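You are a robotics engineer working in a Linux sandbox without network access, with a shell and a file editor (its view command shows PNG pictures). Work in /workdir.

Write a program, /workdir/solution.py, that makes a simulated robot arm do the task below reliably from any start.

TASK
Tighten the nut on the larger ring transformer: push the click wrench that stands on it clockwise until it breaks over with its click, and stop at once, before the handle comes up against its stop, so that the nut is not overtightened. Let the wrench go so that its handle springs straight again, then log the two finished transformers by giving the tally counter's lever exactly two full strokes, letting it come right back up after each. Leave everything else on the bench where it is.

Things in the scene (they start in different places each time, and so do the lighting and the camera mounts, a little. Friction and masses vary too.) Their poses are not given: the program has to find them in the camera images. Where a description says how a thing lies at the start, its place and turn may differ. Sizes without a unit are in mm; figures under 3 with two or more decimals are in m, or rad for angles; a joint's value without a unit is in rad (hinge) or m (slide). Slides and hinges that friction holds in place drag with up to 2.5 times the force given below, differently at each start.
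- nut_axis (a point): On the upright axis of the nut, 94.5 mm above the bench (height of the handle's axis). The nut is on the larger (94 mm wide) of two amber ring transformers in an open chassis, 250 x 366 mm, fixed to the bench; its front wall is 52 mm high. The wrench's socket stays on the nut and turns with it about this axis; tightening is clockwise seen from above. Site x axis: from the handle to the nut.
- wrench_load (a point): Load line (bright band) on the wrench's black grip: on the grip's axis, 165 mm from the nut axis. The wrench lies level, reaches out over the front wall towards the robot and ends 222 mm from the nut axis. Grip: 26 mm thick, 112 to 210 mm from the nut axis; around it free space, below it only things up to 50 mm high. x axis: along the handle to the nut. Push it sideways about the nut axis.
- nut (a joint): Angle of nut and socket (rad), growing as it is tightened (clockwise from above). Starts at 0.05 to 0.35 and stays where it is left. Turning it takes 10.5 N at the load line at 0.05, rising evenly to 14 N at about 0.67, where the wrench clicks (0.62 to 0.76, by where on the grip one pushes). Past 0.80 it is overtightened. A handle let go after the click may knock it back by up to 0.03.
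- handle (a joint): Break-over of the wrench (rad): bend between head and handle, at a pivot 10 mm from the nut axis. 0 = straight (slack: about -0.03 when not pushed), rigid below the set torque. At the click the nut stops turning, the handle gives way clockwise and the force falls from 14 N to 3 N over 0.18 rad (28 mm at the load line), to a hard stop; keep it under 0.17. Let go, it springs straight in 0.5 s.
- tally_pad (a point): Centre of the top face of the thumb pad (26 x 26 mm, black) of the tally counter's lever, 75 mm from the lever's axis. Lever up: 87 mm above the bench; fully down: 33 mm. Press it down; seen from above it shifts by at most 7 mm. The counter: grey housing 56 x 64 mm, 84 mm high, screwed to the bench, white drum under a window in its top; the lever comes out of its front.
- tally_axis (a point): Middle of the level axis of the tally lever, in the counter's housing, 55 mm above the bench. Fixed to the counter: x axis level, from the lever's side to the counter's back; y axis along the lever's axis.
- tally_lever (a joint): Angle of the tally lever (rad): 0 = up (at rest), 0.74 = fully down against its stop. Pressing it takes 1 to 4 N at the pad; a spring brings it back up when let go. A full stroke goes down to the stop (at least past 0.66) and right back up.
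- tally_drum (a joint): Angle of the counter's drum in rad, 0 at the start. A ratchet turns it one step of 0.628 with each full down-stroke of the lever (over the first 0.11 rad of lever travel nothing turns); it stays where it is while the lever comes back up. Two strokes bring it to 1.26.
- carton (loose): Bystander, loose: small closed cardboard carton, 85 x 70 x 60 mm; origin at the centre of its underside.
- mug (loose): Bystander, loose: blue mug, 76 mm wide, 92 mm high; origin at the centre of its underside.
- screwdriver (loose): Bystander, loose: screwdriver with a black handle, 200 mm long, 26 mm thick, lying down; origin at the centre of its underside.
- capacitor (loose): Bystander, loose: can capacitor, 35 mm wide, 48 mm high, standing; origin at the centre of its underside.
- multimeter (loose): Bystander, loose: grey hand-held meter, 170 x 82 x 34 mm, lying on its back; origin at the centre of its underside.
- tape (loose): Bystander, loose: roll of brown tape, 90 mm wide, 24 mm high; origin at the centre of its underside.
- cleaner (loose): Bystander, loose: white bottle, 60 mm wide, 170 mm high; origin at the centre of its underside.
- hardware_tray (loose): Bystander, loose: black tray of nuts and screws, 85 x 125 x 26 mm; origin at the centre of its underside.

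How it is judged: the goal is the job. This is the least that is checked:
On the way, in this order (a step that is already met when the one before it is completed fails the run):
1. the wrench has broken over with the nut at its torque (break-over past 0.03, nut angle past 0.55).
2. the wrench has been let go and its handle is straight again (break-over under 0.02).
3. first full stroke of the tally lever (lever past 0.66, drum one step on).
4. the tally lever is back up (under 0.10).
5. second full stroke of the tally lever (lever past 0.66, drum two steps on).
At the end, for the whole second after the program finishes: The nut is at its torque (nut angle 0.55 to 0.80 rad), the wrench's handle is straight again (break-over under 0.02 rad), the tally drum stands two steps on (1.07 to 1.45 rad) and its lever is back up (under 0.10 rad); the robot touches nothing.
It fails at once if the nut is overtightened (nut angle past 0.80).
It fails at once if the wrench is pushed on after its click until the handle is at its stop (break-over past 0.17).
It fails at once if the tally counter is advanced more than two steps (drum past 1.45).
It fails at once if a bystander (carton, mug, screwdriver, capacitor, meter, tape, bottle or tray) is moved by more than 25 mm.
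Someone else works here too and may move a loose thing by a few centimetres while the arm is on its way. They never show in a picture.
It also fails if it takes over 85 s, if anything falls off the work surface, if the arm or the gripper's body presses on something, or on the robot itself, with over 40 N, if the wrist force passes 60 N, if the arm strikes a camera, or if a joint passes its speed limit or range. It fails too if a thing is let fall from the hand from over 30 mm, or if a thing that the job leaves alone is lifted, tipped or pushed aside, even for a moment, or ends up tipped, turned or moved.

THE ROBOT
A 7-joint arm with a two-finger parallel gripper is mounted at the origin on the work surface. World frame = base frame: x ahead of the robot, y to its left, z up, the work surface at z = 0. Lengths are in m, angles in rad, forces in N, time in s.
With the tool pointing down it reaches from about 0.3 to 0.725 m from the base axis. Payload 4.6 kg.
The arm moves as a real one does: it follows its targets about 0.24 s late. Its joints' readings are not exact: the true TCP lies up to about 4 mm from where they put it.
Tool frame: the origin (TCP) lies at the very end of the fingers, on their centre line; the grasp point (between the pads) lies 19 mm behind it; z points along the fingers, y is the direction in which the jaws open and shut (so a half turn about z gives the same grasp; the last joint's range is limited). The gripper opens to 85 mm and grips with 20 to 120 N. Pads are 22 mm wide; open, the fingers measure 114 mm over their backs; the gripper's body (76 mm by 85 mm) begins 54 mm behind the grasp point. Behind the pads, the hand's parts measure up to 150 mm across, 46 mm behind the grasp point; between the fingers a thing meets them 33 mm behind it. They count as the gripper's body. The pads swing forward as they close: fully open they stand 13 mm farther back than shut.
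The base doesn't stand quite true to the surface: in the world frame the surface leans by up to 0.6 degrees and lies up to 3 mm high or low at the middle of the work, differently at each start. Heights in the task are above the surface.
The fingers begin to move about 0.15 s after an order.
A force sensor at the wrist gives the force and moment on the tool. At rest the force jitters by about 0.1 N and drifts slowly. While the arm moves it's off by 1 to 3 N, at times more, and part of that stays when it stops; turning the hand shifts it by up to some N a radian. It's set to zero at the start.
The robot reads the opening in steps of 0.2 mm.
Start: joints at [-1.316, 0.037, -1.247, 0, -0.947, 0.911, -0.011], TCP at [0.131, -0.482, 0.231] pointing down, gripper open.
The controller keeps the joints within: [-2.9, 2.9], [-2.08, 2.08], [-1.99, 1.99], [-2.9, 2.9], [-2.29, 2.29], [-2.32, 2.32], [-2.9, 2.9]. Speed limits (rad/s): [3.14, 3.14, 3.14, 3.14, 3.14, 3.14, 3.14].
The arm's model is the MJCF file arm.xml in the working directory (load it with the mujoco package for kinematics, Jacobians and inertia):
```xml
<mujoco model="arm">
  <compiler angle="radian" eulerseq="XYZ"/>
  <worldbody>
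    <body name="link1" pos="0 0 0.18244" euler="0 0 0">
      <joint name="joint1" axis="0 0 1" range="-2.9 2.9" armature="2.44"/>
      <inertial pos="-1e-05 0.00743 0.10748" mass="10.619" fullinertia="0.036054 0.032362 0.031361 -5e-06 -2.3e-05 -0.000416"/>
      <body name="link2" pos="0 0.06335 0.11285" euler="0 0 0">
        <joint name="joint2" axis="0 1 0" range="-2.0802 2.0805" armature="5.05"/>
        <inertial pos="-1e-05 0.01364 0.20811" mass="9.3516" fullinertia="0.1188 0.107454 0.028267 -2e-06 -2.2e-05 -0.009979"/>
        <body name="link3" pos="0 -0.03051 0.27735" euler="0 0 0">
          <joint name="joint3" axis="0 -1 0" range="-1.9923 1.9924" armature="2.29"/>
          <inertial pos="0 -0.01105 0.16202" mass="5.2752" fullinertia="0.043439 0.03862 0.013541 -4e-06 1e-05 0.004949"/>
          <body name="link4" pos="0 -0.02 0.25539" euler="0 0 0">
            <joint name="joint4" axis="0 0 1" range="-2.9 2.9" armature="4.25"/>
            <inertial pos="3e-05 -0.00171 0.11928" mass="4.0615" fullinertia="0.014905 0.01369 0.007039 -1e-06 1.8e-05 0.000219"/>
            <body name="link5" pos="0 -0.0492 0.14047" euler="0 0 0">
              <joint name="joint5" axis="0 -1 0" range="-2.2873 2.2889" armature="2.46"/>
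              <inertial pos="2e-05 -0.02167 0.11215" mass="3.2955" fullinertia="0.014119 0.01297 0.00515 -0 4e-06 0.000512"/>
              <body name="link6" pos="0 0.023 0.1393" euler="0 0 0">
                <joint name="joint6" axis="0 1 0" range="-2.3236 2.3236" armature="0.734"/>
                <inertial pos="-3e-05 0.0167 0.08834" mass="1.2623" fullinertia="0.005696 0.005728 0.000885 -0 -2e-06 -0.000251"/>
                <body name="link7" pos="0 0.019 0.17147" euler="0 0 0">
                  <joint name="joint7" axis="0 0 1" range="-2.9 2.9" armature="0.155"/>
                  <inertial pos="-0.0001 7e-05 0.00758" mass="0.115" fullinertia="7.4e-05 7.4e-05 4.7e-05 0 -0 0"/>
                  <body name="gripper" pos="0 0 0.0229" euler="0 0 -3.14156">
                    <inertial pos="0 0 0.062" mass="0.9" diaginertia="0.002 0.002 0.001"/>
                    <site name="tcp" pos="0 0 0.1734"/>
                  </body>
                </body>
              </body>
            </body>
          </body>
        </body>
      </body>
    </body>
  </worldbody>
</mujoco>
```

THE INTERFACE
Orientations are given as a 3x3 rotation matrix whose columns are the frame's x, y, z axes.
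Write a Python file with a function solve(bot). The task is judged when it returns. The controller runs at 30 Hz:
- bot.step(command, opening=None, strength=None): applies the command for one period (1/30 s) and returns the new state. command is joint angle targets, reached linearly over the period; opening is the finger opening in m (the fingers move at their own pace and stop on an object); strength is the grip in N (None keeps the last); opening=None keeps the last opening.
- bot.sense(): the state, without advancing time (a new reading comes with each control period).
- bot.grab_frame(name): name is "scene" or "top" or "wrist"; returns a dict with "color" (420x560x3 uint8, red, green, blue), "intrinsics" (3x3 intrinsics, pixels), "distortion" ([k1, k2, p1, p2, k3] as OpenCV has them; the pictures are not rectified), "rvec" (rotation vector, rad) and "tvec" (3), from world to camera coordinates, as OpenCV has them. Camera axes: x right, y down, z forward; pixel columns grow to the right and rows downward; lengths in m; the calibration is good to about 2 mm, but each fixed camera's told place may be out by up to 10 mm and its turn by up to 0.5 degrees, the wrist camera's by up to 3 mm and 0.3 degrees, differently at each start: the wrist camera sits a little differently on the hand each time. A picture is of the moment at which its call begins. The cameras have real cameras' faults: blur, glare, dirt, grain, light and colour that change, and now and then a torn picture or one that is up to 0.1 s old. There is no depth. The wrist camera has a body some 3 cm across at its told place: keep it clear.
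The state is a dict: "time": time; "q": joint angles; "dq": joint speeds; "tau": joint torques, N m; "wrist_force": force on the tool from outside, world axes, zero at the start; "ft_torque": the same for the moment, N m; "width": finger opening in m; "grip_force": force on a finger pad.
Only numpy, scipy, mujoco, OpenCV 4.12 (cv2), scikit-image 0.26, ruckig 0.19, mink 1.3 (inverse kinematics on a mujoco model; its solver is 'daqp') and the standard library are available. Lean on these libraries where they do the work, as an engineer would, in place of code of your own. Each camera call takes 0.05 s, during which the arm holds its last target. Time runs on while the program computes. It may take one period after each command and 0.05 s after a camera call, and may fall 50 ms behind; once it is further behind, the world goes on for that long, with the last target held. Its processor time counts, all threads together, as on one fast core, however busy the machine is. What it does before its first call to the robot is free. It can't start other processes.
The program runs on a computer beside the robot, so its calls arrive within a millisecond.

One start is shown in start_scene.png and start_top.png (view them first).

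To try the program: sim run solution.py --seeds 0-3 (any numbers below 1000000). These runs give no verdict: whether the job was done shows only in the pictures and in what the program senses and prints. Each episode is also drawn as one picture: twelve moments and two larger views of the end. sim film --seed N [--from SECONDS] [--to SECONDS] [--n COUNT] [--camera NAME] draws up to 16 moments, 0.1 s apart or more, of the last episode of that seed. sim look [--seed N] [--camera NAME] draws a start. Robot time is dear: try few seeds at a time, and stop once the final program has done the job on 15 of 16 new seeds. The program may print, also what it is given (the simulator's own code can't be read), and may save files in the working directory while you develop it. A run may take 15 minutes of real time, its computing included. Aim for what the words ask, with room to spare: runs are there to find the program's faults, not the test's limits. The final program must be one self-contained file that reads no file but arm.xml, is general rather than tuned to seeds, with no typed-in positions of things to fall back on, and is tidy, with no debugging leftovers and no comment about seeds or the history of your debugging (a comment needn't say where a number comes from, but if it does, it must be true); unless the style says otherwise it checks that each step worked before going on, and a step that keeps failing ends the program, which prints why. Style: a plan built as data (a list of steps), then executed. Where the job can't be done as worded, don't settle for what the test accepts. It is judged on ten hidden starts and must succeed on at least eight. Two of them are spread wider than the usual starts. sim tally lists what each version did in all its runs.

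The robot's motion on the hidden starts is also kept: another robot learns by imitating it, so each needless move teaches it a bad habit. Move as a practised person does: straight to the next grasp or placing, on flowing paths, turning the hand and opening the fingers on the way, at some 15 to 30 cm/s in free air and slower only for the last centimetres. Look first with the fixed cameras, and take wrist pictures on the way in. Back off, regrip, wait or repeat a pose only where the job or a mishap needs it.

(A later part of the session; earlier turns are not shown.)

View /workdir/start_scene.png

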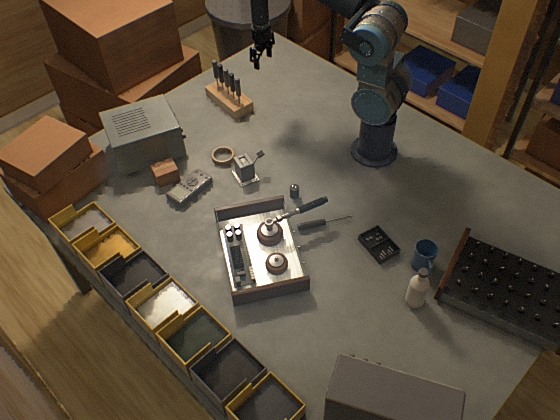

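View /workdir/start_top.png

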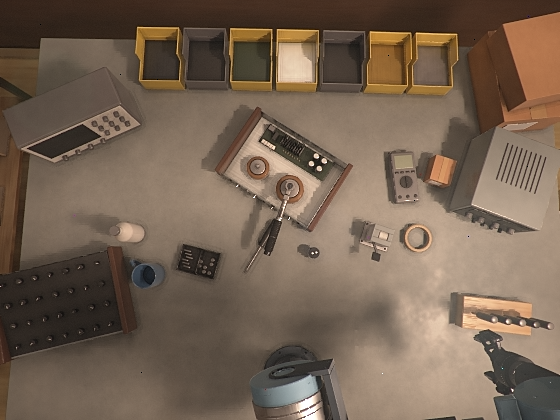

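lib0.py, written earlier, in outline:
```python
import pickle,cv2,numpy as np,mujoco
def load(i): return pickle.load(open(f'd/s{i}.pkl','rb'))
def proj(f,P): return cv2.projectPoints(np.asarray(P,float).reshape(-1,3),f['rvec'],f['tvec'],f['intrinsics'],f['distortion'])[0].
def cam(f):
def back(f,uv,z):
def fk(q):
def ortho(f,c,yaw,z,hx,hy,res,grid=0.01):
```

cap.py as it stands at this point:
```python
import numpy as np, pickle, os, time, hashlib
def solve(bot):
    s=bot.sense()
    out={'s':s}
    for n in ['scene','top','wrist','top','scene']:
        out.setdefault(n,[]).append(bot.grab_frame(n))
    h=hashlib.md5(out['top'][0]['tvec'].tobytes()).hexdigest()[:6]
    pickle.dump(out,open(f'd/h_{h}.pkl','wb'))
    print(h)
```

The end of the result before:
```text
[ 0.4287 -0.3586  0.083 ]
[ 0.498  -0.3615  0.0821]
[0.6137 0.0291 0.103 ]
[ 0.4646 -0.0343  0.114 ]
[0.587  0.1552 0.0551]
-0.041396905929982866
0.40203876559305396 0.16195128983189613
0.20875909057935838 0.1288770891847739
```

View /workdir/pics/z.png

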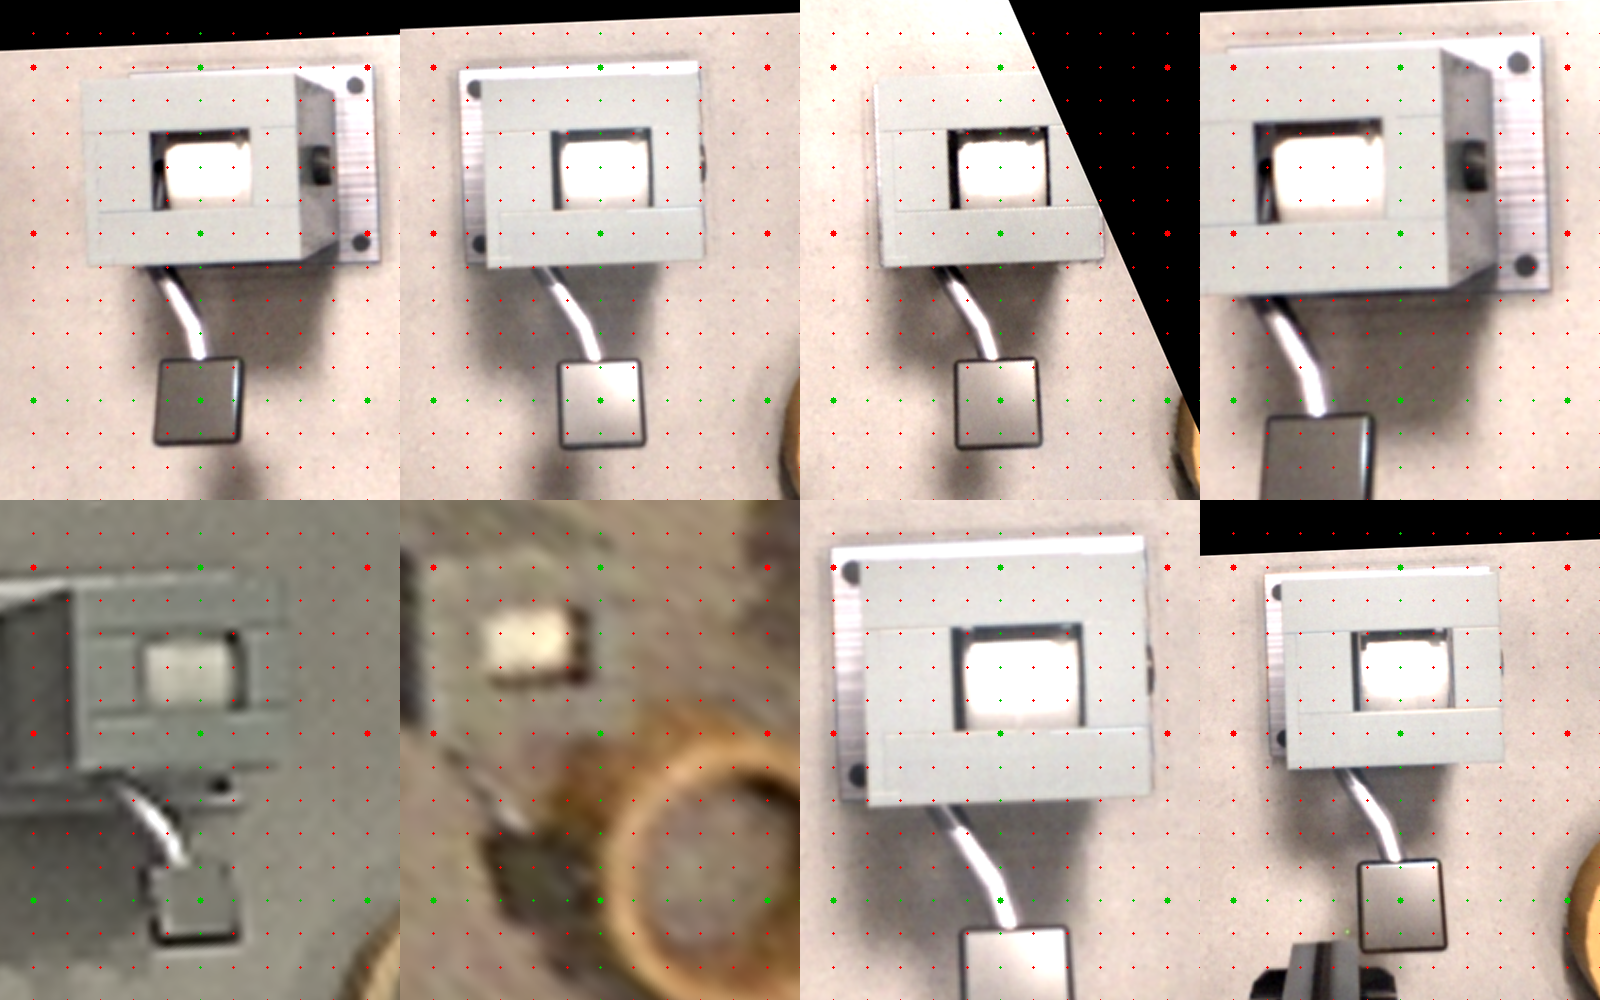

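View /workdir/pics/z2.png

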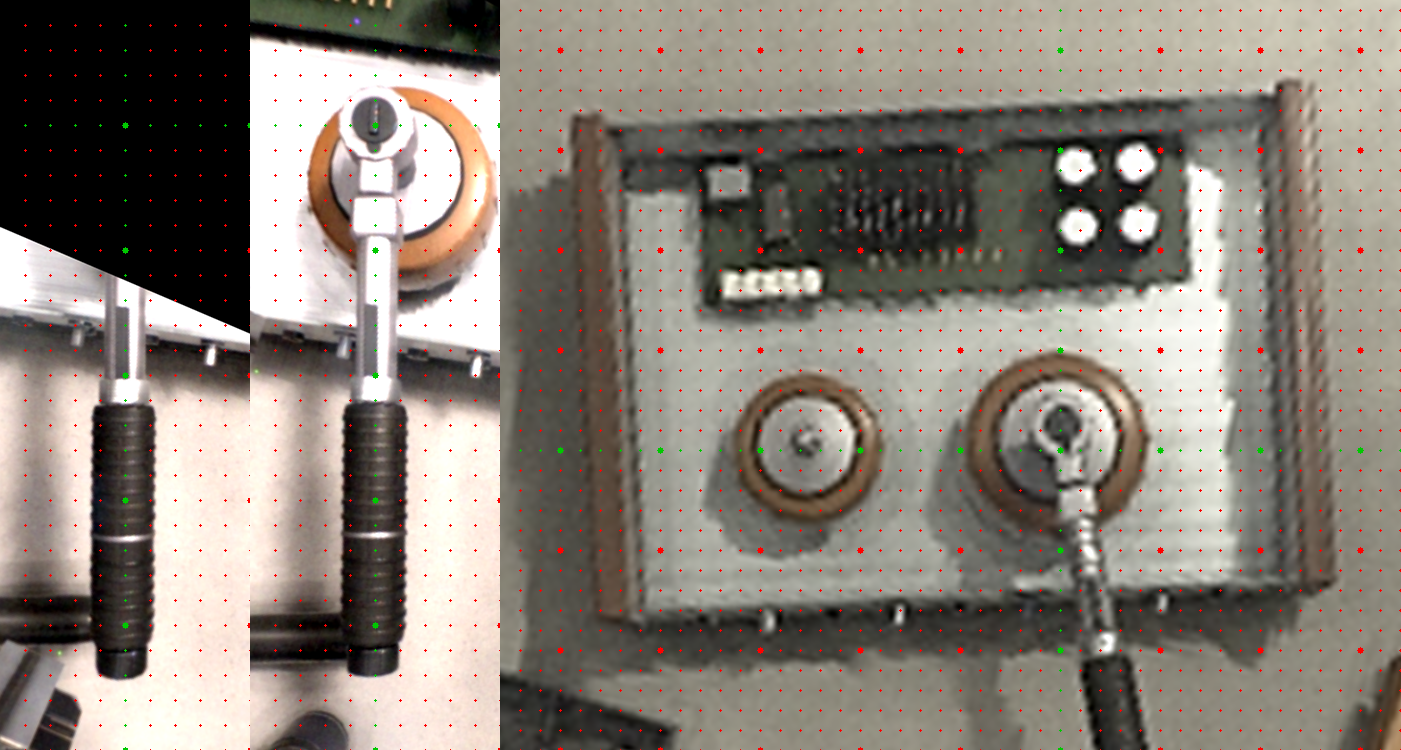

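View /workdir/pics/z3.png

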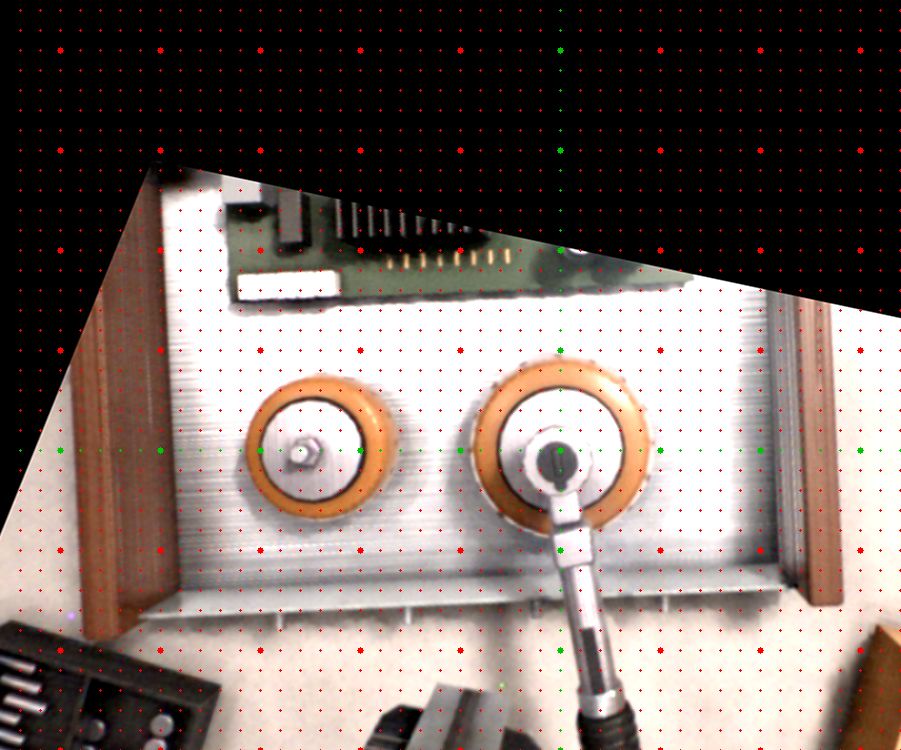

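```bash
cd /workdir; sim run cap.py --seeds 16-39 > o.txt; python - <<'E'
import re,os
t=open('o.txt').read()
for s,h in re.findall(r'seed (\d+):.*?printed:\s+(\w+)',t,re.S): os.rename(f'd/h_{h}.pkl',f'd/s{s}.pkl')
E
cat > vis.py <<'E'
import itertools
import cv2
import numpy as np

cv2.setNumThreads(1)

# ---------------------------------------------------------------- shapes
# A shape is a table of edge samples in the thing's own frame. Each row holds a point (mm), the level
# normal of the edge there, the picture channel to look at, the contrast expected and a weight.
LIGHT, AMBER = 0, 1
MORE, LESS, EITHER, NONE = 1, -1, 2, 0  # how the inner side compares with the side the normal points to


def line(a, b, count, contrast, channel=LIGHT, weight=1.0):
    """Samples of the straight edge from a to b; the inner side is on its left."""
    a, b = np.array(a, float), np.array(b, float)
    normal = np.array([b[1] - a[1], a[0] - b[0]]) / np.linalg.norm((b - a)[:2])
    return [[*(a + (b - a) * (i + 0.5) / count), *normal, channel, contrast, weight] for i in range(count)]


def box(x0, x1, y0, y1, z, count, contrast, z1=None, **kw):
    """Samples round a rectangle that lies at height z at x0 and at z1 (or level) at x1."""
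    z1 = z if z1 is None else z1
    corners = [(x0, y0, z), (x1, y0, z1), (x1, y1, z1), (x0, y1, z)]
    return sum((line(corners[i - 1], corners[i], count, contrast, **kw) for i in range(4)), [])


def circle(x, y, z, radius, count, contrast, channel=LIGHT, weight=1.0):
    turns = (np.arange(count) + 0.5) * 2 * np.pi / count
    return [[x + radius * c, y + radius * s, z, c, s, channel, contrast, weight]
            for c, s in zip(np.cos(turns), np.sin(turns))]


def sides(x0, x1, y0, y1, z, count, contrast, **kw):
    """Samples of the two long sides of a bar that lies along x."""
    return line((x0, y0, z), (x1, y0, z), count, contrast, **kw) + line((x1, y1, z), (x0, y1, z), count, contrast, **kw)


# Origin on the nut axis, x towards the back wall: both rings, both wooden cheeks, the circuit board.
CHASSIS = np.array(
    circle(0, 0, 42, 46, 10, MORE, AMBER) + circle(0, 0, 52, 31, 6, LESS, AMBER)
    + circle(-5, 125, 36, 37, 8, MORE, AMBER) + circle(-5, 125, 44, 25, 6, LESS, AMBER)
    + line((-80, -133, 60), (165, -133, 60), 5, MORE, AMBER) + line((165, 233, 60), (-80, 233, 60), 5, MORE, AMBER)
    + line((76, 175, 10), (76, -65, 10), 8, LESS))

# Origin on the nut axis, x from the handle to the nut: the grip's sides and ends.
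GRIP = np.array(
    sides(-208, -114, -13, 13, 94.5, 10, LESS)
    + line((-112, -9, 100), (-112, 9, 100), 3, LESS) + line((-222, 8, 97), (-222, -8, 97), 3, LESS))
GRIP_CLOSE = np.vstack([GRIP, line((-166.5, 6, 106), (-166.5, -6, 106), 3, MORE)
                        + line((-163.5, -6, 106), (-163.5, 6, 106), 3, MORE)])

# Origin under the raised pad, x towards the counter's back: the drum in its window, the pad, the lid.
DRUM = np.array(box(58, 79, -16, 9, 81, 3, MORE))
COUNTER = np.vstack([
    DRUM,
    box(-12, 12, -13, 13, 91, 3, LESS, z1=82)
    + box(41, 97, -32, 32, 84, 4, EITHER, weight=0.5)
    + box(49, 90, -25, 23, 84, 4, NONE, weight=0.5)
    + box(-21, 21, -22, 22, 87, 2, NONE, weight=0.5)])


def grid(*axes):
    return np.stack(np.meshgrid(*axes, indexing="ij"), -1).reshape(-1, len(axes))


def span(half, step):
    count = round(half / step)
    return np.arange(-count, count + 1) * step


class View:
    """One picture, ready for scoring shapes at poses (x, y, height of the bench, yaw)."""

    def __init__(self, frame):
        self.picture = frame["color"]
        if np.any(frame["distortion"]):
            self.picture = cv2.undistort(self.picture, frame["intrinsics"], frame["distortion"])
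        rotation = cv2.Rodrigues(frame["rvec"])[0]
        self.centre = -rotation.T @ frame["tvec"]
        self.projection = frame["intrinsics"] @ np.c_[rotation, frame["tvec"]]
        rgb = cv2.GaussianBlur(self.picture.astype(np.float32), (0, 0), 0.7)
        light = cv2.cvtColor(rgb, cv2.COLOR_RGB2GRAY) + 12
        self.channels = {LIGHT: cv2.log(light) / 0.15, AMBER: (rgb[..., 0] - rgb[..., 2]) / light / 0.25}

    def score(self, shape, poses, gap):
        """Agreement, at most 1, of the contrasts from gap inside to gap outside each edge, for each pose."""
        x, y, z, yaw = poses.T
        terms = np.stack([np.cos(yaw), np.sin(yaw), x, y, z, np.ones_like(x)], 1).astype(np.float32)
        total = np.zeros(len(poses), np.float32)
        for channel in np.unique(shape[:, 5]):
            rows = shape[shape[:, 5] == channel]
            offset = gap * np.c_[rows[:, 3:5], np.zeros(len(rows))]
            px, py, pz = np.vstack([rows[:, :3] / 1000 - offset, rows[:, :3] / 1000 + offset]).T
            one = np.ones_like(px)
            u, v, w = (np.array([a * px + b * py, b * px - a * py, a * one, b * one, c * one, c * pz + d], np.float32)
                       for a, b, c, d in self.projection)
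            contrast, weight = rows[:, 6], rows[:, 7]
            signed = (weight * contrast * (abs(contrast) == 1)).astype(np.float32)
            unsigned = (weight * (contrast == EITHER) - weight * (contrast == NONE)).astype(np.float32)
            for i in range(0, len(poses), 1000):
                part = terms[i:i + 1000]
                depth = part @ w
                seen = cv2.remap(self.channels[channel], part @ u / depth, part @ v / depth, cv2.INTER_LINEAR,
                                 borderMode=cv2.BORDER_REPLICATE)
                step = seen[:, :len(rows)] - seen[:, len(rows):]
                step /= np.sqrt(1 + step * step)
                total[i:i + 1000] += step @ signed + abs(step) @ unsigned
        return total / shape[shape[:, 6] != NONE, 7].sum()

    def fit(self, shape, pose, offsets, gap):
        """The pose among pose + offsets that suits the picture best, and its score."""
        poses = pose + offsets
        scores = self.score(shape, poses, gap)
        best = poses[scores.argmax()]
        weights = np.exp((scores - scores.max()) / 0.02) * (np.linalg.norm((poses - best)[:, :2], axis=1) < 3 * gap)
        return weights @ poses / weights.sum(), float(scores.max())


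def distinct(poses, scores, count, apart):
    """The best few poses that lie apart from each other."""
    found = []
    while len(found) < count and len(poses):
        found.append(poses[scores.argmax()])
        keep = np.linalg.norm((poses - found[-1])[:, :2], axis=1) > apart
        poses, scores = poses[keep], scores[keep]
    return found


def reachable(step):
    """Places ahead of the robot, over all of its reach."""
    xy = grid(np.arange(0.15, 0.85, step), span(0.7, step))
    radius = np.linalg.norm(xy, axis=1)
    return xy[(radius > 0.3) & (radius < 0.85)]


def confirm(top, side, shape, guesses, turn):
    """Refit each guess in both fixed views, which may disagree by their mounting errors; best first."""
    results = []
    for guess in guesses:
        above, score_above = top.fit(shape, guess, grid(span(0.008, 0.002), span(0.008, 0.002), [0], span(2 * turn, turn)), 0.004)
        aside, score_aside = side.fit(shape, above, grid(span(0.033, 0.003), span(0.033, 0.003), [0], span(turn, turn)), 0.004)
        results.append((score_above + score_aside, above, aside))
    return sorted(results, key=lambda result: -result[0])


def find_chassis(top, side):
    xy, yaws = reachable(0.014), span(1.2, 0.12)
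    poses = np.c_[np.repeat(xy, len(yaws), 0), np.zeros(len(xy) * len(yaws)), np.tile(yaws, len(xy))]
    return confirm(top, side, CHASSIS, distinct(poses, top.score(CHASSIS, poses, 0.009), 3, 0.04), 0.03)


def find_counter(top, side):
    xy = reachable(0.004)
    middle = DRUM[:, :2].mean(0) / 1000
    xy = xy[np.argsort(-top.score(DRUM, np.c_[xy - middle, np.zeros((len(xy), 2))], 0.005))[:700]]
    yaw = np.tile(span(1.2, 0.06), len(xy))
    xy = np.repeat(xy, len(yaw) // len(xy), 0)
    c, s = np.cos(yaw), np.sin(yaw)
    poses = np.c_[xy[:, 0] - c * middle[0] + s * middle[1], xy[:, 1] - s * middle[0] - c * middle[1], 0 * yaw, yaw]
    return confirm(top, side, COUNTER, distinct(poses, top.score(COUNTER, poses, 0.004), 12, 0.02), 0.04)


def find_wrench(views, chassis):
    turns = grid([0], [0], [0], span(0.8, 0.008))
    scores = sum(view.score(GRIP, pose + turns, 0.005) for view, pose in zip(views, chassis))
    return turns[scores.argmax(), 3], scores.max()
E
cat > t1.py <<'E'
import os; os.environ['OPENBLAS_NUM_THREADS']='1'
from lib0 import *; from vis import *; import time
res={};tiles=[]
for i in range(40):
    D=load(i); t=time.process_time(); top,side=View(D['top'][0]),View(D['scene'][0])
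    c=find_chassis(top,side); t1=time.process_time(); k=find_counter(top,side); t2=time.process_time(); w=find_wrench((top,side),c[0][1:])
    print(i,'%.2f %.2f'%(t1-t,t2-t1),'ch %.2f %.2f'%(c[0][0],c[1][0]),c[0][1][[0,1,3]],(c[0][2]-c[0][1])[[0,1,3]],'ct %.2f %.2f'%(k[0][0],k[1][0]),k[0][1][[0,1,3]],(k[0][2]-k[0][1])[[0,1,3]],'w %.3f %.2f'%w)
    res[i]=(c[0],k[0],w)
    im=D['top'][0]['color'][...,::-1].copy()
    for sh,p in [(CHASSIS,c[0][1]),(COUNTER[:40],k[0][1]),(GRIP,c[0][1]+[0,0,0,w[0]])]:
        co,si=np.cos(p[3]),np.sin(p[3]); P=sh[:,:3]/1000@np.array([[co,si,0],[-si,co,0],[0,0,1]])+p[:3]
        for u in proj(D['top'][0],P): im[int(round(u[1])),int(round(u[0]))]=(0,255,0)
    tiles.append(im[80:290,120:480])
pickle.dump(res,open('d/res.pkl','wb'))
cv2.imwrite('pics/z.png',np.vstack([np.hstack(tiles[i*5:i*5+5]) for i in range(8)]))
E
python t1.py
```

View /workdir/pics/z.png

```text
0 0.08 0.06 ch 1.07 0.68 [ 0.6205  0.1415 -0.5205] [-0.0185  0.0002 -0.0198] ct 1.41 0.92 [ 0.4733 -0.3037  0.0202] [-0.0089  0.0043  0.0103] w 0.112 1.70
1 0.06 0.06 ch 1.12 0.56 [0.5693 0.2795 0.0692] [ 0.0169 -0.0075  0.0009] ct 1.47 0.88 [ 0.3306 -0.2708  0.3625] [ 0.0211 -0.0042  0.013 ] w 0.256 1.93
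2 0.06 0.06 ch 1.24 0.58 [ 0.5827  0.0527 -0.5833] [-0.0124  0.0097 -0.0217] ct 1.52 0.94 [ 0.4123 -0.3047 -0.5037] [-0.0044  0.0198  0.0071] w 0.192 1.84
3 0.06 0.06 ch 1.32 0.49 [0.6689 0.0663 0.2079] [ 0.0024  0.0044 -0.014 ] ct 1.42 0.83 [ 0.4073 -0.1848  0.0786] [ 0.0074  0.0094 -0.0026] w 0.336 1.88
4 0.06 0.06 ch 1.23 0.67 [ 0.6054  0.1315 -0.3628] [-0.0126 -0.0102 -0.0178] ct 1.38 1.03 [ 0.4217 -0.1172 -0.0316] [-0.0093 -0.0136 -0.0013] w 0.152 1.77
5 0.06 0.06 ch 1.27 0.53 [ 0.6444  0.055  -0.0069] [-0.0011 -0.0122 -0.0153] ct 1.54 0.88 [ 0.4226 -0.2643 -0.328 ] [ 0.0062 -0.016   0.0036] w 0.360 1.53
6 0.06 0.06 ch 1.33 0.51 [ 0.6271  0.0129 -0.1021] [ 0.0063 -0.0033 -0.0236] ct 1.36 0.89 [ 0.511  -0.2686  0.0749] [ 0.0125  0.0004 -0.0001] w 0.080 1.85
7 0.06 0.06 ch 1.26 0.73 [ 0.6575  0.0941 -0.4261] [-0.0134  0.0042 -0.0108] ct 1.34 0.96 [ 0.4252 -0.4689  0.3091] [-0.0115  0.0113 -0.007 ] w 0.288 1.95
8 0.06 0.06 ch 1.26 0.65 [ 0.6431  0.2449 -0.0687] [ 0.0111 -0.004  -0.012 ] ct 1.31 0.89 [ 0.4068 -0.184  -0.3442] [ 0.0128 -0.0014  0.01  ] w 0.120 1.84
9 0.06 0.06 ch 1.27 0.57 [0.6115 0.2298 0.3531] [-0.0125  0.003  -0.0048] ct 1.46 0.98 [ 0.5037 -0.3728 -0.6408] [-0.0062  0.0092  0.0022] w 0.160 1.89
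10 0.06 0.06 ch 1.30 0.72 [ 0.543   0.1945 -0.4296] [ 0.0023  0.007  -0.0086] ct 1.46 0.91 [ 0.4074 -0.1176  0.0507] [ 0.0061  0.0129 -0.0021] w 0.216 1.80
11 0.06 0.06 ch 0.98 0.44 [0.656  0.1687 0.0218] [ 0.0046 -0.0124 -0.0205] ct 1.17 0.93 [ 0.4092 -0.1048  0.4507] [ 0.0103 -0.0123  0.0083] w 0.304 1.90
12 0.06 0.06 ch 1.16 0.55 [0.5879 0.0883 0.058 ] [ 0.007  -0.0105  0.0194] ct 1.24 0.89 [ 0.5599 -0.1729  0.0475] [ 0.0088 -0.0059 -0.0368] w 0.224 1.75
13 0.06 0.06 ch 1.12 0.41 [0.5863 0.235  0.1742] [-0.0177 -0.0123  0.003 ] ct 1.45 1.07 [ 0.495  -0.1298  0.2518] [-0.0147 -0.0066  0.0052] w 0.208 1.91
14 0.06 0.06 ch 1.28 0.49 [0.6187 0.0368 0.233 ] [ 0.0015  0.0054 -0.0225] ct 1.15 0.96 [ 0.4314 -0.3488 -0.0512] [0.0064 0.0117 0.015 ] w 0.160 1.96
15 0.06 0.06 ch 1.30 0.71 [ 0.5721  0.1408 -0.3687] [-0.004   0.0082 -0.0195] ct 1.39 1.13 [ 0.4332 -0.0626  0.125 ] [ 0.001   0.0175 -0.0307] w 0.160 1.65
16 0.06 0.06 ch 1.18 0.53 [ 0.6069  0.0967 -0.0088] [ 0.0125  0.0198 -0.0215] ct 1.31 0.96 [ 0.5423 -0.2967 -0.0641] [ 0.0179  0.0314 -0.0164] w 0.160 1.72
17 0.06 0.06 ch 1.34 0.61 [ 0.6728  0.1721 -0.0243] [ 0.0134 -0.0092 -0.0233] ct 1.42 0.86 [ 0.5021 -0.4087  0.2368] [ 0.025  -0.0069  0.0075] w 0.296 1.86
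18 0.06 0.06 ch 1.27 0.55 [0.5979 0.1242 0.0263] [ 0.0012  0.0079 -0.0148] ct 1.40 0.91 [ 0.4524 -0.1601  0.2558] [0.0088 0.0131 0.0091] w 0.336 1.52
19 0.06 0.06 ch 1.36 0.61 [ 0.6195  0.2214 -0.2105] [-0.0169 -0.0115 -0.0121] ct 0.99 0.93 [ 0.4631  0.4329 -1.2675] [0.0257 0.026  0.012 ] w 0.280 1.90
20 0.06 0.06 ch 1.20 0.60 [ 0.5687  0.1523 -0.3072] [-0.0017  0.0011 -0.0287] ct 1.44 0.95 [ 0.4164 -0.4674 -0.2657] [-0.0055  0.01    0.0008] w 0.224 1.96
21 0.06 0.06 ch 1.11 0.37 [0.7026 0.141  0.0399] [-0.0098 -0.0091 -0.0057] ct 1.27 0.84 [ 0.3942 -0.2888 -0.2662] [-0.0034 -0.0014 -0.0112] w 0.168 1.66
22 0.06 0.06 ch 1.39 0.44 [0.5766 0.1018 0.1751] [-0.0087  0.009   0.0072] ct 1.33 0.95 [ 0.4597 -0.3081 -0.034 ] [-0.0053  0.0112 -0.0049] w 0.240 1.45
23 0.06 0.06 ch 1.35 0.69 [ 0.5545  0.1587 -0.3178] [-0.006   0.0106 -0.0154] ct 0.88 0.85 [0.6112 0.0857 0.3346] [-0.     -0.0044 -0.0098] w 0.160 1.95
24 0.06 0.06 ch 1.35 0.60 [ 0.6184  0.1023 -0.0811] [ 0.0074 -0.0114 -0.02  ] ct 1.51 0.90 [ 0.4373 -0.3198  0.088 ] [ 0.0147 -0.0092  0.0058] w 0.280 1.77
25 0.06 0.06 ch 1.30 0.51 [ 0.5796  0.2137 -0.257 ] [ 0.003   0.0022 -0.0262] ct 0.85 0.81 [ 0.6564  0.3962 -0.5649] [ 0.0113 -0.0043  0.014 ] w 0.272 1.89
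26 0.07 0.06 ch 1.26 0.54 [0.6613 0.2251 0.2676] [ 0.0152  0.007  -0.0012] ct 1.56 0.87 [ 0.4873 -0.3161  0.1257] [0.0242 0.0111 0.0122] w 0.104 1.64
27 0.06 0.06 ch 1.35 0.58 [0.6642 0.236  0.2698] [ 0.0007  0.0096 -0.0137] ct 1.33 0.99 [ 0.4392 -0.4225 -0.6467] [0.0051 0.0224 0.0159] w 0.080 1.94
28 0.06 0.06 ch 1.25 0.70 [ 0.6271  0.1703 -0.5198] [-0.0064  0.0022 -0.0183] ct 1.40 0.91 [ 0.4822 -0.1774  0.4402] [-0.0058  0.0087 -0.0297] w 0.336 1.91
29 0.06 0.06 ch 1.12 0.47 [ 0.6648  0.0969 -0.2924] [ 0.0092 -0.0074 -0.0256] ct 1.38 0.88 [ 0.4362 -0.1688  0.323 ] [ 0.0077 -0.0031 -0.022 ] w 0.296 1.53
30 0.06 0.06 ch 1.32 0.54 [ 0.5854  0.1124 -0.0447] [ 0.0104  0.0043 -0.0255] ct 1.52 0.97 [ 0.591  -0.1392  0.3927] [ 0.0099  0.0042 -0.0148] w 0.088 1.84
31 0.06 0.06 ch 1.12 0.55 [ 0.6764  0.1328 -0.0414] [-0.0171 -0.0163 -0.0178] ct 1.21 0.93 [ 0.4308 -0.4351  0.2989] [-0.0052 -0.0128  0.0057] w 0.144 1.68
32 0.06 0.06 ch 0.99 0.42 [ 0.597   0.2163 -0.1283] [-0.0224 -0.0252 -0.0269] ct 1.37 0.82 [ 0.4554 -0.1205  0.3238] [-0.0174 -0.0244  0.0005] w 0.208 1.61
33 0.06 0.06 ch 1.27 0.57 [ 0.6133  0.0934 -0.0631] [-0.0097  0.0003 -0.0096] ct 1.45 0.94 [ 0.446  -0.1654  0.2059] [-0.0074  0.0044  0.0111] w 0.208 1.89
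34 0.06 0.06 ch 1.38 0.54 [ 0.6349  0.105  -0.0484] [ 0.0026 -0.0005 -0.0219] ct 1.26 0.98 [ 0.5045 -0.2516 -0.0124] [0.0088 0.0001 0.0031] w 0.200 1.70
35 0.06 0.06 ch 1.25 0.51 [ 0.7132  0.0655 -0.08  ] [-0.0086 -0.0165 -0.0271] ct 1.34 0.96 [ 0.4119 -0.3427 -0.1342] [-0.0054 -0.0119  0.0025] w 0.336 1.96
36 0.06 0.06 ch 1.16 0.51 [ 0.6585  0.0903 -0.2336] [-0.0034  0.0136 -0.0248] ct 1.27 0.88 [ 0.4376 -0.3597  0.1   ] [-0.003   0.019  -0.0005] w 0.152 1.75
37 0.06 0.06 ch 1.36 0.60 [0.6146 0.0787 0.1233] [-0.0071 -0.005  -0.0257] ct 1.55 0.90 [ 0.4273 -0.246  -0.5633] [-0.012  -0.0041 -0.0152] w 0.256 1.79
38 0.06 0.06 ch 1.14 0.69 [ 0.6553  0.0667 -0.3989] [-0.0225 -0.0212 -0.0157] ct 0.88 0.85 [ 0.4549  0.1337 -0.6173] [-0.0292 -0.0176  0.0054] w 0.064 1.88
39 0.06 0.06 ch 1.26 0.59 [ 0.7002  0.1088 -0.0367] [-0.0023 -0.0001 -0.0235] ct 1.14 1.01 [ 0.4176 -0.3213  0.3126] [ 0.0029  0.0062 -0.002 ] w 0.168 1.54
```

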